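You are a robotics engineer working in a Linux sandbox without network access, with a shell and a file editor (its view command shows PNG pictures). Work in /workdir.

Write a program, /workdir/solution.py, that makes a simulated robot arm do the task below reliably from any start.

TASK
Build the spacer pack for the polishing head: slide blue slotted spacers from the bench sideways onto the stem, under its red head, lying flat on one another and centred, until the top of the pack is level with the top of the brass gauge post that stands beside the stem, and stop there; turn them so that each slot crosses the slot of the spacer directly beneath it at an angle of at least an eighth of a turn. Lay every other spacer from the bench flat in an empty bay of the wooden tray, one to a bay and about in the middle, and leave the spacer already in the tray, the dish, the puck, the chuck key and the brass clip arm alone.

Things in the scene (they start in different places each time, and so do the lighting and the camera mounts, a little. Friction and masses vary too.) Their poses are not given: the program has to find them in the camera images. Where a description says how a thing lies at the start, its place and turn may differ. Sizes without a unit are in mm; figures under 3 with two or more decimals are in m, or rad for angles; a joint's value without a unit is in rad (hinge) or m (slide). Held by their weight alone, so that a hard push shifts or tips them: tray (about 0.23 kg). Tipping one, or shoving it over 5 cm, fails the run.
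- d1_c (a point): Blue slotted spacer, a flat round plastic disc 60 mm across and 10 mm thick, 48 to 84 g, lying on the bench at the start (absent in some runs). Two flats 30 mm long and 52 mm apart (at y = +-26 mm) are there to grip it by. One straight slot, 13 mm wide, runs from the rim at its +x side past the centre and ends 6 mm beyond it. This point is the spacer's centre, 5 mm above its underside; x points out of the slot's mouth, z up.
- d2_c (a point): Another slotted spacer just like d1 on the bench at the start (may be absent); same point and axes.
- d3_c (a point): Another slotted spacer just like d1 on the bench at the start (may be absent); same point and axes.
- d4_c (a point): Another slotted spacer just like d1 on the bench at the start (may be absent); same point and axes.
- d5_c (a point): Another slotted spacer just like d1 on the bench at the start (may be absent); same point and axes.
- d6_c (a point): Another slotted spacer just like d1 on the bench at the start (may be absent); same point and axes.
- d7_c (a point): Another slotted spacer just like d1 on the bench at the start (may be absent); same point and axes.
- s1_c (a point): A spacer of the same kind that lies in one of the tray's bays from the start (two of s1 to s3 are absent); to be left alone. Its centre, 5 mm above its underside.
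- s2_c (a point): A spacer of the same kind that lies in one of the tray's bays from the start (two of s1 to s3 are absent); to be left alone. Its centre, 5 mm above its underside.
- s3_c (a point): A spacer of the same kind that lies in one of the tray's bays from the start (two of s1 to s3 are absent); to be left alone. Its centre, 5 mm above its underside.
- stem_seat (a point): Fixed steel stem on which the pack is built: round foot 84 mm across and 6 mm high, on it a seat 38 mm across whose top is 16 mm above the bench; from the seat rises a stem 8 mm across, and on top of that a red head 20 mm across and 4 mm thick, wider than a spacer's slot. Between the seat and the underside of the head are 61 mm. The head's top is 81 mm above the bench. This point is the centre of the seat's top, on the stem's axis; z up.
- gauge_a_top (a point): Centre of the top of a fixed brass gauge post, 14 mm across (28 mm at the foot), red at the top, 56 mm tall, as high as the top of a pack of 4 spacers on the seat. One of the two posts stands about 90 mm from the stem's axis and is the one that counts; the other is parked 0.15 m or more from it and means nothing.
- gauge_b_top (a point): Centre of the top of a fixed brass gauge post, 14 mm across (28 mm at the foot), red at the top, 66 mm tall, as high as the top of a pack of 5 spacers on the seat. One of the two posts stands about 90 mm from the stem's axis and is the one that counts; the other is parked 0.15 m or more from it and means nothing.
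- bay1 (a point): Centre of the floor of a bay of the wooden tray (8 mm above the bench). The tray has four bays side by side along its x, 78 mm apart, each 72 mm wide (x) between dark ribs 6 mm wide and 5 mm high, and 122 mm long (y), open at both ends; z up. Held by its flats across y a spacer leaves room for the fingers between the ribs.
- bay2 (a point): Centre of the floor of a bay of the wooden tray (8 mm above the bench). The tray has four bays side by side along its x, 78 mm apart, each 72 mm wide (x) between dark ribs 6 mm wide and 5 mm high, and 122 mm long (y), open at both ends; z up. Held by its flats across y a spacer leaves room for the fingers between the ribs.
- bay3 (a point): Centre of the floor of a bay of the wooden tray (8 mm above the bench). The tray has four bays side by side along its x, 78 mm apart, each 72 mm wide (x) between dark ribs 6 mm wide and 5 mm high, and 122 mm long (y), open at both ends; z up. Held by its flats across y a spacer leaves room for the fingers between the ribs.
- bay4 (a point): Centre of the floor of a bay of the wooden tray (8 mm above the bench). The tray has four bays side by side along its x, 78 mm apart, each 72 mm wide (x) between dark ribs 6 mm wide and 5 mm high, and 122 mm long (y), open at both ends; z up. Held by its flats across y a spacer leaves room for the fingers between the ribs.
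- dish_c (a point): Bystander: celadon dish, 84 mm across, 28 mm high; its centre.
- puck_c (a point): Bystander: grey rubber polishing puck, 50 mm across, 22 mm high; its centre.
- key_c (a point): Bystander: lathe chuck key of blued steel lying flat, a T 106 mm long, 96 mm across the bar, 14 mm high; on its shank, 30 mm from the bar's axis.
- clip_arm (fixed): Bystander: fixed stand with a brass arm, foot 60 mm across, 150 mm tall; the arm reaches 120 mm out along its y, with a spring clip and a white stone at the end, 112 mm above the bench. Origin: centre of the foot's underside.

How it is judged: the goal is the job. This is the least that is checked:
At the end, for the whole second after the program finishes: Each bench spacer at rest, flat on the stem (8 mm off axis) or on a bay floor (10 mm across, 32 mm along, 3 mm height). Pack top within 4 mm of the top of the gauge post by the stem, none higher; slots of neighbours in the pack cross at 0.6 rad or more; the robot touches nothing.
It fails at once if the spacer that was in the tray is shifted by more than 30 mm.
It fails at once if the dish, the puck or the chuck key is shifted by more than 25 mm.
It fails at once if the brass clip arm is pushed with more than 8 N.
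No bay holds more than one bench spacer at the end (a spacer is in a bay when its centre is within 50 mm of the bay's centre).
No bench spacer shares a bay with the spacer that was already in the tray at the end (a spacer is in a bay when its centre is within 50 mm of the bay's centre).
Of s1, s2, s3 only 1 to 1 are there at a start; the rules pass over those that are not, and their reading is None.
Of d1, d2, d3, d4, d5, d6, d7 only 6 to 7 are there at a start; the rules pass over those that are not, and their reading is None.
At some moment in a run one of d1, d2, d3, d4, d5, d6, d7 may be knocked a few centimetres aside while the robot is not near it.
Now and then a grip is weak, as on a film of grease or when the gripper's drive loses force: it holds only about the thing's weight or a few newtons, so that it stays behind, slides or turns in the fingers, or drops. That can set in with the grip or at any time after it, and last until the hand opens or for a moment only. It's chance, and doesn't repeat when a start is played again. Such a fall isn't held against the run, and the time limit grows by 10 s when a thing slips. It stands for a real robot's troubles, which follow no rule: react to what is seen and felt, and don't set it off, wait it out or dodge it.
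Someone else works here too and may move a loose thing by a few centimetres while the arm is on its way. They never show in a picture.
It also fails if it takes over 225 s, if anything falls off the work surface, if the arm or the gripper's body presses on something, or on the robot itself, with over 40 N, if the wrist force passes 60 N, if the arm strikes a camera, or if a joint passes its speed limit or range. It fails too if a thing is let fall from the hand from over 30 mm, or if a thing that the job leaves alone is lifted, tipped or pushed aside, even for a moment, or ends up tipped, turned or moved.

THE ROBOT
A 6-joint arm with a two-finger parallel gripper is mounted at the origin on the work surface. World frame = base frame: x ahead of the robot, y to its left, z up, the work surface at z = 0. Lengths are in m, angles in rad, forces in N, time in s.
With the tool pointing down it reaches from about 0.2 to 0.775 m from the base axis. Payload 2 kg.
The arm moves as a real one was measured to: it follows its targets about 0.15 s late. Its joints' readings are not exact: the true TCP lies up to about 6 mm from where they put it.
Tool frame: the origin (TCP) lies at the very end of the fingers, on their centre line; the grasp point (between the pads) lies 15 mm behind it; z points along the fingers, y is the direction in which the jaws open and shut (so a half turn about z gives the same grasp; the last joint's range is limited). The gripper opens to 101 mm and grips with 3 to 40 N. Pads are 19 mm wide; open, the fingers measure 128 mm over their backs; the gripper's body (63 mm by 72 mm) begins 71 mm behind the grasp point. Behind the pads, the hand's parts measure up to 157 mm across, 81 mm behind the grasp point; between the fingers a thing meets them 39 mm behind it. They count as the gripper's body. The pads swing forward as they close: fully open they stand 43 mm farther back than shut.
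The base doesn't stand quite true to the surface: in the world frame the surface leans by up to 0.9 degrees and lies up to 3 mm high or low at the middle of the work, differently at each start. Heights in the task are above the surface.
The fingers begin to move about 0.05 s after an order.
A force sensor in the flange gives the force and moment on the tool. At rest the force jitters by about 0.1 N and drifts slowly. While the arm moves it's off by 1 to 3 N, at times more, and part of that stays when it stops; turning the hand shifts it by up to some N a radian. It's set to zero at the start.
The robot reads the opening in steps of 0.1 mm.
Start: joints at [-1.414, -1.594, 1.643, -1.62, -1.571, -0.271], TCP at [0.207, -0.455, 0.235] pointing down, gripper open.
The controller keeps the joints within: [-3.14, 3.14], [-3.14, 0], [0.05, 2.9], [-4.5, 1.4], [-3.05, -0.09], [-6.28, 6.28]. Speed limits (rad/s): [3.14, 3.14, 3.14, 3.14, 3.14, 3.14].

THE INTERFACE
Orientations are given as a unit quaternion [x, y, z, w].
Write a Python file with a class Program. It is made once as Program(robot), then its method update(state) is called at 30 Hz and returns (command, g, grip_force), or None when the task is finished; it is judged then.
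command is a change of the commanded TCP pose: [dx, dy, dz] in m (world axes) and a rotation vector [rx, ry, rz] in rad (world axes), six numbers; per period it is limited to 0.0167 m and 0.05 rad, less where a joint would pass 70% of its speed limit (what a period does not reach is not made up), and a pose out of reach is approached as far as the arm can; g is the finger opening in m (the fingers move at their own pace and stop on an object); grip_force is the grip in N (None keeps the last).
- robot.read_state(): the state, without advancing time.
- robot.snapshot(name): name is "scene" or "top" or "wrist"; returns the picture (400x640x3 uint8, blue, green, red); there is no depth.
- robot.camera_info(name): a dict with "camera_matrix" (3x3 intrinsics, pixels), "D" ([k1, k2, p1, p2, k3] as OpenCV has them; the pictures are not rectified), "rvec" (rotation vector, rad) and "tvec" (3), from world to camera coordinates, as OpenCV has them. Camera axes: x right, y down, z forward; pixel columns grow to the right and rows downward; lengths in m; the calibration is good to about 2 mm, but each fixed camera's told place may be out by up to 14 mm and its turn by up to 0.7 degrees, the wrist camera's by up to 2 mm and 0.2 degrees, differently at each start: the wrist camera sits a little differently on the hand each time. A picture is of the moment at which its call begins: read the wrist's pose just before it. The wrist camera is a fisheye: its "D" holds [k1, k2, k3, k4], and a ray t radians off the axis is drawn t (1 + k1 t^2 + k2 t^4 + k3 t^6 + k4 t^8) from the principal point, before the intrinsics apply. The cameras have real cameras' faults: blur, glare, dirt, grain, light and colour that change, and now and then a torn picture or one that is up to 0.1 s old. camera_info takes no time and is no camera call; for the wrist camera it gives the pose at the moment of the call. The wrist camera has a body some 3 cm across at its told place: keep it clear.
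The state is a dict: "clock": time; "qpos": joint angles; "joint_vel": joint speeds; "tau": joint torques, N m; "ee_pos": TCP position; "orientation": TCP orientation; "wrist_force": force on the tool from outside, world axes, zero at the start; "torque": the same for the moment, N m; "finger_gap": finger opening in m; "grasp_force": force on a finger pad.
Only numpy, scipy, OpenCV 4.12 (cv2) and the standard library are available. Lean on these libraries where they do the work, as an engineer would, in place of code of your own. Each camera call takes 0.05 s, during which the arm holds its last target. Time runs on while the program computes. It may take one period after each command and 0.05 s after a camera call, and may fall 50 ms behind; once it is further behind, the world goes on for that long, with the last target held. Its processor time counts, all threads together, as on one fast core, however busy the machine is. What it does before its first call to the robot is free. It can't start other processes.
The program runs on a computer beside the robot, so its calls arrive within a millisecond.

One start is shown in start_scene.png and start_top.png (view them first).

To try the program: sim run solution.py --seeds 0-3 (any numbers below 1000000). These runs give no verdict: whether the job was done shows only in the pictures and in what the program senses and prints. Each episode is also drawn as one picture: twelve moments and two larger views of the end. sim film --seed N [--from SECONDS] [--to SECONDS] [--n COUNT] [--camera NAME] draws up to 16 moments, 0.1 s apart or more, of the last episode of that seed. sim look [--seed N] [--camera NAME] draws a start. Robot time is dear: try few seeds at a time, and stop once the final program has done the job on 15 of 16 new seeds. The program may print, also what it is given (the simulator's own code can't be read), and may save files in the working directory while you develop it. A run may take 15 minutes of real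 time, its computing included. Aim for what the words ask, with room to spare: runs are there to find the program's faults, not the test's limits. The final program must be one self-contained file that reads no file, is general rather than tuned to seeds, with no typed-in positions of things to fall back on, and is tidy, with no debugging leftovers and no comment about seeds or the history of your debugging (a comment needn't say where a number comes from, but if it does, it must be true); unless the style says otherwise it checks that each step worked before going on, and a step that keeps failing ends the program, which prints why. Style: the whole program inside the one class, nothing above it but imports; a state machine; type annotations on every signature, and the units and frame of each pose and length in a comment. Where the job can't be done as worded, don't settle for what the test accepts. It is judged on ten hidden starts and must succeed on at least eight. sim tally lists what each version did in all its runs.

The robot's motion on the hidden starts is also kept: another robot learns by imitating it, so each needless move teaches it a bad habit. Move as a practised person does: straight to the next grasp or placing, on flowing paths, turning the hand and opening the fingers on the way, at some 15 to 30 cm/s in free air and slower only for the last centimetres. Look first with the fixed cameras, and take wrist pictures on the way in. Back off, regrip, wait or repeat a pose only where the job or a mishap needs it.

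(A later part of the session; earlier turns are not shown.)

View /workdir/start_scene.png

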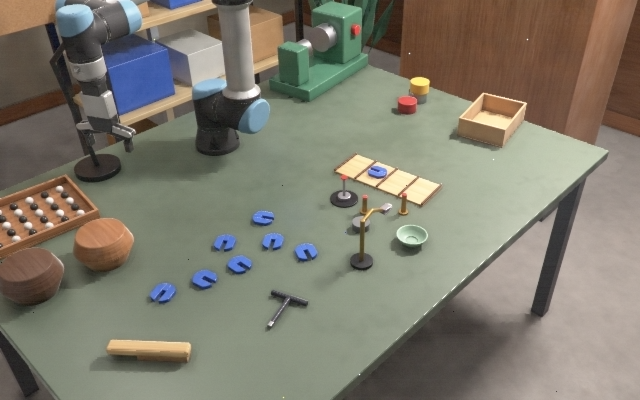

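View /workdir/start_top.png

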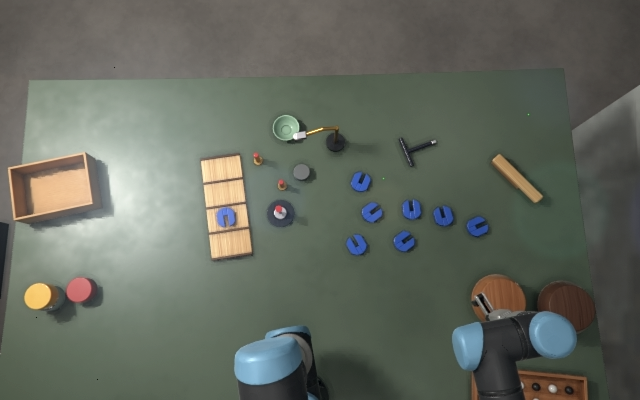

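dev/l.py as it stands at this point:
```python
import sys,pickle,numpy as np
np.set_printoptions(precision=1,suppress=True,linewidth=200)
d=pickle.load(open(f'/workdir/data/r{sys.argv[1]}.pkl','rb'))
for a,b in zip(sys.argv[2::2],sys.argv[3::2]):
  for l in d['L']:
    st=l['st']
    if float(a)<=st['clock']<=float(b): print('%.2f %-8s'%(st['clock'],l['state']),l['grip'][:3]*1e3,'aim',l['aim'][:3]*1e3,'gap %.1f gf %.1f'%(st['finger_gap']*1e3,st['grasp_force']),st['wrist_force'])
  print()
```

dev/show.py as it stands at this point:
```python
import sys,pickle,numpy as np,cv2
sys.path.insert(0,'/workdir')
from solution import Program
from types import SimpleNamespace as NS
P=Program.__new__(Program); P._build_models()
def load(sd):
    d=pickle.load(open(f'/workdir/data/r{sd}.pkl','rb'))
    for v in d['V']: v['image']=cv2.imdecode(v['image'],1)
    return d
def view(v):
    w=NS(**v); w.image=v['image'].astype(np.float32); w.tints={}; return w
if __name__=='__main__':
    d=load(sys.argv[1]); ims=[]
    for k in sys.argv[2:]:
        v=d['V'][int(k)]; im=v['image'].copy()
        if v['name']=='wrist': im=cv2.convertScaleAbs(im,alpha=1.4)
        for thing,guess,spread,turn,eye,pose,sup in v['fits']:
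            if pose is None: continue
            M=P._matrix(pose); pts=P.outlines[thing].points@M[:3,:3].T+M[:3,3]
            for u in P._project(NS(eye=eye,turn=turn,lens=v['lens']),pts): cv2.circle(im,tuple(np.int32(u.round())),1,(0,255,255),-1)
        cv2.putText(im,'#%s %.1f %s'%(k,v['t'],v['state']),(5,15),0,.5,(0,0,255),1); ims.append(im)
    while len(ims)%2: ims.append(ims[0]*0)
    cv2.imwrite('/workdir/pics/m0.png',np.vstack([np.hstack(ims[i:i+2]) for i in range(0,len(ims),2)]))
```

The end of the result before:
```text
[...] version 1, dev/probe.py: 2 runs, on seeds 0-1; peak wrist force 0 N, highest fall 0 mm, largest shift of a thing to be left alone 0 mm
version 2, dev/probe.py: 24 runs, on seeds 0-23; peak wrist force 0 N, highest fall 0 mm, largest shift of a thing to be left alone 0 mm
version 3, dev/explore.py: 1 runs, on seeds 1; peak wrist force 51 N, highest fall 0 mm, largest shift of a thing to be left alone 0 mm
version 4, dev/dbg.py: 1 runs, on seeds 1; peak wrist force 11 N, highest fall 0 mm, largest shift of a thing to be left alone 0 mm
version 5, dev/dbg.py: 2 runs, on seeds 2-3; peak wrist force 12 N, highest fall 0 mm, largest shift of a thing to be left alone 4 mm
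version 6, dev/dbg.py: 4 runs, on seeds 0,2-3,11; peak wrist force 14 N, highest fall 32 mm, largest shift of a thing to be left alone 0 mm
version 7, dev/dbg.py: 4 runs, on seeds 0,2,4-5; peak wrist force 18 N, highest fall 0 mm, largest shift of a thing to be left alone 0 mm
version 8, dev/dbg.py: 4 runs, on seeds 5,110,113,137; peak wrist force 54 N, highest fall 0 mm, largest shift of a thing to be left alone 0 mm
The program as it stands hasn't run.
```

```bash
cd /workdir && sed -n 1136,1170p solution.py; awk '$1>21.8' data/r113.txt | grep -E "==|RETRY|LIES|BULGE" | cut -c1-200| head -80; python3 dev/l.py 113 18.8 19.5 20.9 21.5
```

```bash
cd /workdir && python3 dev/show.py 113 60 61 65 68 71 75
```

View /workdir/pics/m0.png

```text
            x, y = (np.arange(size) - size // 2 for size in ground[0][0].shape)
            return np.hypot(centre[0] + self.CELL * x[:, None] - point[0], centre[1] + self.CELL * y - point[1])

        ground = plans("bright", (0.008,))
        place, stem_fit = self._peak(dark_foot(1.6 * self._disc(0.018, 0.052) - self._disc(0.042, 0.052))
                                     + 0.4 * spots("red", (self.HEAD - 0.002,), 0.008), centre)
        self.stem = np.r_[place, self.HEAD, 0, 0, 0]            # pose of the head's top
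        from_stem = distance(place)

        posts = spots("brass", (0.004, 0.022, 0.04), 0.006) + spots("red", (0.059,), 0.005)
        place, post_fit = self._peak(posts * (abs(from_stem - self.POST_RING) < 0.02), centre)
        self.post = np.r_[place, np.mean(list(self.POSTS.values())), 0, 0, 0]   # pose of its top
        self.parked = self._peak(posts * (from_stem > 0.135), centre)[0]        # [x, y]

        brass = [sum(np.clip(self._spot(plan, 0.004), 0, 1) for plan in stack) for stack in plans("brass", (0.12, 0.13, 0.14))]
        stand = dark_foot(-self._disc(0.03, 0.042)) * (0.3 + cv2.dilate(sum(brass), np.ones((5, 5))).clip(0, 2))
        stand *= cv2.blur(plans("wood", (0.008,))[0][0], (31, 31)) < 30      # the foot has no colour
        for other in (self.stem, *self._bays(self.tray), *spacers):
            stand *= distance(other) > 0.045
        foot = self._peak(stand, centre)[0]
        cell = np.float32(np.unravel_index(stand.argmax(), stand.shape)[::-1])
        top, scene = (cv2.warpPolar(plan, (36, 72), cell, 36, cv2.WARP_FILL_OUTLIERS)[:, 10:].mean(1) for plan in brass)
        bearing = ((top + 0.03) * (scene + 0.3)).argmax() * np.pi / 36      # from world y towards x
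        self.clip_arm = foot + np.outer(np.array(self.CLIP_ARM)[:, 0], [np.sin(bearing), np.cos(bearing)])   # [x, y] rows
        return stem_fit > 0.5 and post_fit > 0.5

    def _find_clutter(self, view: Record) -> np.ndarray:
        """Rows of [x, y] where something other than bench, spacers, stem or tray shows from above."""
        cell = 0.006
        plan = self._plan(view, cv2.blur(view.image, (3, 3)), *self.BENCH, 0.015, cell) + 1
        ground = cv2.medianBlur(plan.clip(1, 255).astype(np.uint8), 35).astype(np.float32)
        light = plan.sum(2) / ground.sum(2)
        hue = np.abs(plan / plan.sum(2, keepdims=True) - ground / ground.sum(2, keepdims=True)).sum(2)
        odd = cv2.morphologyEx(np.uint8((hue > 0.04) | (light > 1.3) | (light < 0.55)), cv2.MORPH_OPEN, np.ones((2, 2)))
        spots = self.BENCH[0] + cell * (np.argwhere(odd) - np.array(odd.shape) // 2)
21.87 == choose aim [507.5 34.5 53.6 -0.0 -0.0 43.9] err [0.0 -0.0 -0.0 -0.0 -0.0 0.0] grip 0 held None gap 66.0 gf 0.0 grasped {'shaken': True, 'askew': 0}
21.87 == reach aim [507.5 34.5 53.6 -0.0 -0.0 43.9] err [0.0 -0.0 -0.0 -0.0 -0.0 0.0] grip 0 held None gap 66.0 gf 0.0 grasped {'shaken': True, 'askew': 0}
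25.27 == feel aim [506.2 31.9 47.4 0.0 -0.0 44.7] err [0.0 0.0 1.6 0.0 -0.0 0.0] grip 0 held None gap 66.0 gf 0.0 grasped {'shaken': True, 'askew': 0}
26.63 == grasp aim [506.2 31.9 46.4 0.0 -0.0 44.7] err [-0.0 0.0 -9.2 0.0 0.0 -0.0] grip 0 held None gap 66.0 gf 0.0 grasped {'shaken': True, 'askew': 0}
27.20 == thread aim [506.2 31.9 46.4 0.0 -0.0 44.7] err [0.2 -0.0 0.1 -0.0 -0.0 -0.0] grip 0 held [-0.1 -0.8 0.8 0.0 0.0 0.0] gap 51.3 gf 17.8 grasped {'shaken': True, 'askew': 0}
27.58 == lower aim [511.7 38.5 51.7 -0.0 -0.0 44.7] err [-3.4 -4.1 -0.8 0.0 0.0 -0.0] grip 0 held [-0.1 -0.8 0.8 0.0 0.0 0.0] gap 51.3 gf 18.3 grasped {'shaken': True, 'askew': 0}
28.15 RETRY the top spacer has come off the pack thread
28.15 == thread aim [511.7 38.5 46.7 -0.0 -0.0 44.7] err [-0.0 0.0 -0.2 0.0 0.0 0.0] grip 0 held [-0.1 -0.8 0.8 0.0 0.0 0.0] gap 51.3 gf 19.2 grasped {'shaken': True, 'askew': 0}
28.55 RETRY carrying a spacer: blocked thread
28.55 == thread aim [511.6 38.5 48.3 -0.0 -0.0 44.7] err [-0.0 0.0 -0.1 0.0 0.0 -0.0] grip 0 held [-0.1 -0.8 0.8 0.0 0.0 0.0] gap 51.3 gf 18.3 grasped {'shaken': True, 'askew': 0}
31.30 RETRY carrying a spacer: blocked set_aside
31.30 == set_aside aim [459.4 59.1 54.6 -0.0 0.0 -24.1] err [0.5 -0.2 -0.3 0.0 -0.0 -0.0] grip 0 held [0.2 -0.8 0.8 0.0 0.0 0.0] gap 51.2 gf 18.7 grasped {'shaken': True, 'askew': 0}
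33.03 == lower aim [451.7 -47.1 15.2 -0.0 -0.0 -10.0] err [-0.1 0.0 5.5 0.0 0.0 -0.0] grip 0 held [0.2 -0.8 0.8 0.0 0.0 0.0] gap 51.2 gf 18.7 grasped {'shaken': True, 'askew': 0}
33.60 == release aim [451.7 -47.1 10.3 -0.0 -0.0 -10.0] err [0.0 -0.0 -0.2 -0.0 -0.0 0.0] grip 0 held [0.2 -0.8 0.8 0.0 0.0 0.0] gap 51.2 gf 19.4 grasped {'shaken': True, 'askew': 0}
33.77 == choose aim [451.7 -47.1 10.3 -0.0 -0.0 -10.0] err [-0.0 0.0 -0.5 0.0 0.0 0.0] grip 0 held None gap 64.7 gf 0.0 grasped {'shaken': True, 'askew': 0}
33.77 == reach aim [451.7 -47.1 10.3 -0.0 -0.0 -10.0] err [-0.0 0.0 -0.5 0.0 0.0 0.0] grip 0 held None gap 64.7 gf 0.0 grasped {'shaken': True, 'askew': 0}
36.77 RETRY reaching for a spacer: not seen clearly search
36.77 == search aim [453.0 64.6 40.0 -0.0 -0.0 -24.4] err [-0.0 0.0 -0.0 0.0 0.0 -0.0] grip 0 held None gap 66.0 gf 0.0 grasped {'shaken': True, 'askew': 0}
38.78 == choose aim [354.0 50.5 180.0 -0.0 -0.0 -24.4] err [2.4 0.3 0.0 0.0 -0.0 -0.0] grip 0 held None gap 66.0 gf 0.0 grasped {'shaken': True, 'askew': 0}
38.78 == reach aim [354.0 50.5 180.0 -0.0 -0.0 -24.4] err [2.4 0.3 0.0 0.0 -0.0 -0.0] grip 0 held None gap 66.0 gf 0.0 grasped {'shaken': True, 'askew': 0}
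41.82 RETRY reaching for a spacer: not seen clearly search
41.82 == search aim [452.9 64.7 40.0 -0.0 -0.0 -24.4] err [-0.0 0.0 -0.0 -0.0 0.0 0.0] grip 0 held None gap 66.0 gf 0.0 grasped {'shaken': True, 'askew': 0}
43.83 == choose aim [353.9 50.6 180.0 -0.0 -0.0 -24.4] err [2.4 0.3 0.0 0.0 -0.0 -0.0] grip 0 held None gap 66.0 gf 0.0 grasped {'shaken': True, 'askew': 0}
43.83 == reach aim [353.9 50.6 180.0 -0.0 -0.0 -24.4] err [2.4 0.3 0.0 0.0 -0.0 -0.0] grip 0 held None gap 66.0 gf 0.0 grasped {'shaken': True, 'askew': 0}
46.02 == grasp aim [450.8 -48.1 9.6 0.0 -0.0 -10.0] err [-0.1 -0.1 6.3 -0.0 0.0 0.0] grip 0 held None gap 66.0 gf 0.0 grasped {'shaken': True, 'askew': 0}
46.02 BULGE #140 top 1 43 -3.8
46.43 == thread aim [450.8 -48.1 9.6 0.0 -0.0 -10.0] err [0.3 -0.1 0.3 -0.0 -0.0 0.0] grip 0 held [-0.3 -0.8 -0.4 0.0 0.0 0.0] gap 51.3 gf 17.5 grasped {'shaken': False, 'askew': 0}
48.65 RETRY carrying a spacer: blocked set_aside
48.65 == set_aside aim [466.7 56.2 46.4 -0.0 0.0 -24.8] err [0.4 -0.1 -0.1 0.0 -0.0 0.0] grip 0 held [-0.1 -0.8 -0.4 0.0 0.0 0.0] gap 51.3 gf 18.8 grasped {'shaken': True, 'askew': 0}
50.45 == lower aim [452.0 -47.2 16.5 -0.0 -0.0 -10.0] err [-0.1 0.0 6.1 0.0 0.0 -0.0] grip 0 held [-0.1 -0.8 -0.4 0.0 0.0 0.0] gap 51.3 gf 18.8 grasped {'shaken': True, 'askew': 0}
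50.98 == release aim [452.0 -47.2 12.0 -0.0 -0.0 -10.0] err [-0.0 0.0 -0.2 0.0 0.0 0.0] grip 0 held [-0.1 -0.8 -0.4 0.0 0.0 0.0] gap 51.3 gf 19.0 grasped {'shaken': True, 'askew': 0}
51.15 == choose aim [452.0 -47.2 12.0 -0.0 -0.0 -10.0] err [-0.0 0.0 -0.5 0.0 0.0 -0.0] grip 0 held None gap 64.7 gf 0.0 grasped {'shaken': True, 'askew': 0}
51.15 == reach aim [452.0 -47.2 12.0 -0.0 -0.0 -10.0] err [-0.0 0.0 -0.5 0.0 0.0 -0.0] grip 0 held None gap 64.7 gf 0.0 grasped {'shaken': True, 'askew': 0}
52.12 == grasp aim [451.8 -48.0 9.6 0.0 -0.0 -10.3] err [-0.0 0.0 5.4 0.0 0.0 0.0] grip 0 held None gap 66.0 gf 0.0 grasped {'shaken': True, 'askew': 0}
52.12 BULGE #154 top 1 43 -4.1
52.53 == thread aim [451.8 -48.0 9.6 0.0 -0.0 -10.3] err [0.3 -0.1 0.3 -0.0 -0.0 0.0] grip 0 held [-0.3 -0.8 -0.4 0.0 0.0 0.0] gap 51.3 gf 17.6 grasped {'shaken': False, 'askew': 0}
54.77 RETRY carrying a spacer: blocked set_aside
54.77 == set_aside aim [468.0 55.5 45.4 -0.0 -0.0 -24.8] err [0.4 -0.2 -0.1 0.0 -0.0 0.0] grip 0 held [-0.0 -0.8 -0.4 0.0 0.0 0.0] gap 51.3 gf 18.9 grasped {'shaken': True, 'askew': 0}
56.60 == lower aim [451.9 -47.1 16.4 -0.0 -0.0 -10.0] err [-0.1 0.0 5.2 0.0 0.0 -0.0] grip 0 held [-0.0 -0.8 -0.4 0.0 0.0 0.0] gap 51.3 gf 18.9 grasped {'shaken': True, 'askew': 0}
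57.13 == release aim [451.9 -47.1 11.9 -0.0 -0.0 -10.0] err [-0.0 0.0 -0.2 0.0 0.0 0.0] grip 0 held [-0.0 -0.8 -0.4 0.0 0.0 0.0] gap 51.3 gf 19.1 grasped {'shaken': True, 'askew': 0}
57.30 == choose aim [451.9 -47.1 11.9 -0.0 -0.0 -10.0] err [-0.0 0.0 -0.5 0.0 0.0 0.0] grip 0 held None gap 64.7 gf 0.0 grasped {'shaken': True, 'askew': 0}
57.30 == reach aim [451.9 -47.1 11.9 -0.0 -0.0 -10.0] err [-0.0 0.0 -0.5 0.0 0.0 0.0] grip 0 held None gap 64.7 gf 0.0 grasped {'shaken': True, 'askew': 0}
58.27 == grasp aim [451.8 -48.0 9.6 0.0 -0.0 -10.2] err [-0.0 0.0 5.4 0.0 0.0 -0.0] grip 0 held None gap 66.0 gf 0.0 grasped {'shaken': True, 'askew': 0}
58.27 BULGE #169 top 1 43 -3.1
58.68 == thread aim [451.8 -48.0 9.6 0.0 -0.0 -10.2] err [0.2 -0.1 0.3 -0.0 -0.0 0.0] grip 0 held [-0.3 -0.8 -0.4 0.0 0.0 0.0] gap 51.3 gf 17.6 grasped {'shaken': False, 'askew': 0}
60.85 RETRY carrying a spacer: blocked set_aside
18.82 grasp    [559.9 -88.5  10. ] aim [559.9 -88.5   9.8] gap 52.5 gf 0.0 [-4.7 -1.7 -0.1]
18.85 grasp    [560.1 -88.6  10.2] aim [559.9 -88.5   9.8] gap 51.3 gf 17.9 [-5.1 -1.9  3.9]
18.88 thread   [560.2 -88.6  10.1] aim [559.9 -88.5  10.7] gap 51.3 gf 17.9 [-5.1 -1.6  4.3]
18.92 thread   [560.2 -88.6  10.1] aim [559.9 -88.5  12.5] gap 51.3 gf 17.9 [-5.4 -1.8  4.6]
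18.95 thread   [560.2 -88.6  10.1] aim [559.9 -88.5  15.1] gap 51.3 gf 17.9 [-5.1 -2.   3.8]
18.98 thread   [560.1 -88.5  10.2] aim [559.9 -88.5  18.7] gap 51.3 gf 17.7 [-4.2 -2.3  0.5]
19.02 thread   [560.  -88.5  10.3] aim [559.9 -88.5  23.2] gap 51.2 gf 18.3 [-4.9 -1.8 -0.9]
19.05 thread   [559.8 -88.5  10.8] aim [559.9 -88.5  28.5] gap 51.2 gf 18.3 [-4.7 -1.7 -1.4]
19.08 thread   [559.8 -88.4  11.7] aim [559.9 -88.5  34.7] gap 51.2 gf 18.3 [-4.8 -2.  -1.6]
19.12 thread   [559.7 -88.4  13.3] aim [559.9 -88.5  41.9] gap 51.2 gf 18.3 [-4.9 -2.4 -2. ]
19.15 thread   [559.7 -88.4  15.6] aim [559.9 -88.5  49.9] gap 51.2 gf 18.3 [-4.3 -1.6 -2. ]
19.23 thread   [559.9 -88.5  23.7] aim [559.9 -88.5  67.2] gap 51.4 gf 14.0 [-4.9 -1.9 -0.9]
19.27 thread   [560.  -88.5  26.8] aim [559.9 -88.5  75.9] gap 51.7 gf 6.3 [-4.8 -2.  -1.5]
19.30 thread   [559.8 -88.5  30.5] aim [559.9 -88.5  84.5] gap 51.7 gf 4.6 [-4.9 -2.9 -2.8]
19.33 thread   [559.6 -88.3  35.9] aim [559.7 -88.3  93.2] gap 49.8 gf 18.4 [-5.6 -2.2 -2.7]
19.37 thread   [559.6 -88.4  43.3] aim [558.7 -87.4 101.8] gap 49.5 gf 18.2 [-5.3 -2.  -1.9]
19.45 thread   [560.4 -88.7  63.1] aim [549.4 -79.7 111.7] gap 49.4 gf 18.0 [-5.2 -1.5  1.3]
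19.48 thread   [560.5 -88.7  69.3] aim [542.9 -74.2 111.7] gap 49.4 gf 18.1 [-4.2 -1.8 -1. ]

20.97 thread   [491.3  18.8  52.9] aim [500.4  27.6  52.9] gap 49.2 gf 18.2 [-4.6 -2.5 -0.8]
21.00 thread   [492.4  19.9  52.9] aim [501.6  28.7  52.9] gap 49.2 gf 18.2 [-4.6 -2.5 -0.8]
21.03 thread   [493.5  20.9  52.9] aim [502.7  29.8  52.9] gap 49.2 gf 19.0 [-5.5 -3.1  0.6]
21.07 thread   [494.9  22.2  52.9] aim [503.6  30.7  52.9] gap 49.2 gf 20.3 [-5.5 -3.   1.1]
21.10 thread   [496.4  23.6  53. ] aim [504.5  31.5  52.9] gap 49.2 gf 20.1 [-4.3 -2.6  0.7]
21.13 thread   [497.8  24.8  53. ] aim [505.3  32.3  52.9] gap 49.2 gf 19.2 [-6.  -3.2  4. ]
21.17 thread   [499.2  26.1  53.1] aim [506.   33.   52.9] gap 49.2 gf 19.1 [-5.4 -2.1  4.9]
21.20 thread   [500.5  27.3  53.3] aim [506.6  33.6  52.9] gap 49.2 gf 17.0 [-6.  -2.6  6.9]
21.23 thread   [501.7  28.3  53.3] aim [507.2  34.1  52.9] gap 49.1 gf 17.1 [-6.8 -3.2  7.5]
21.27 thread   [502.8  29.2  53.4] aim [507.5  34.5  52.9] gap 49.1 gf 17.1 [-6.2 -3.8  7.6]
21.30 release  [503.7  30.1  53.4] aim [507.5  34.5  53.6] gap 49.1 gf 17.2 [-6.4 -3.5  7.7]
21.33 release  [504.6  31.   53.4] aim [507.5  34.5  53.6] gap 49.1 gf 17.2 [-6.5 -3.6  7.8]
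21.47 recover  [506.7  33.6  53.4] aim [507.5  34.5  53.6] gap 62.6 gf 0.0 [-4.9 -2.3  0.1]
```

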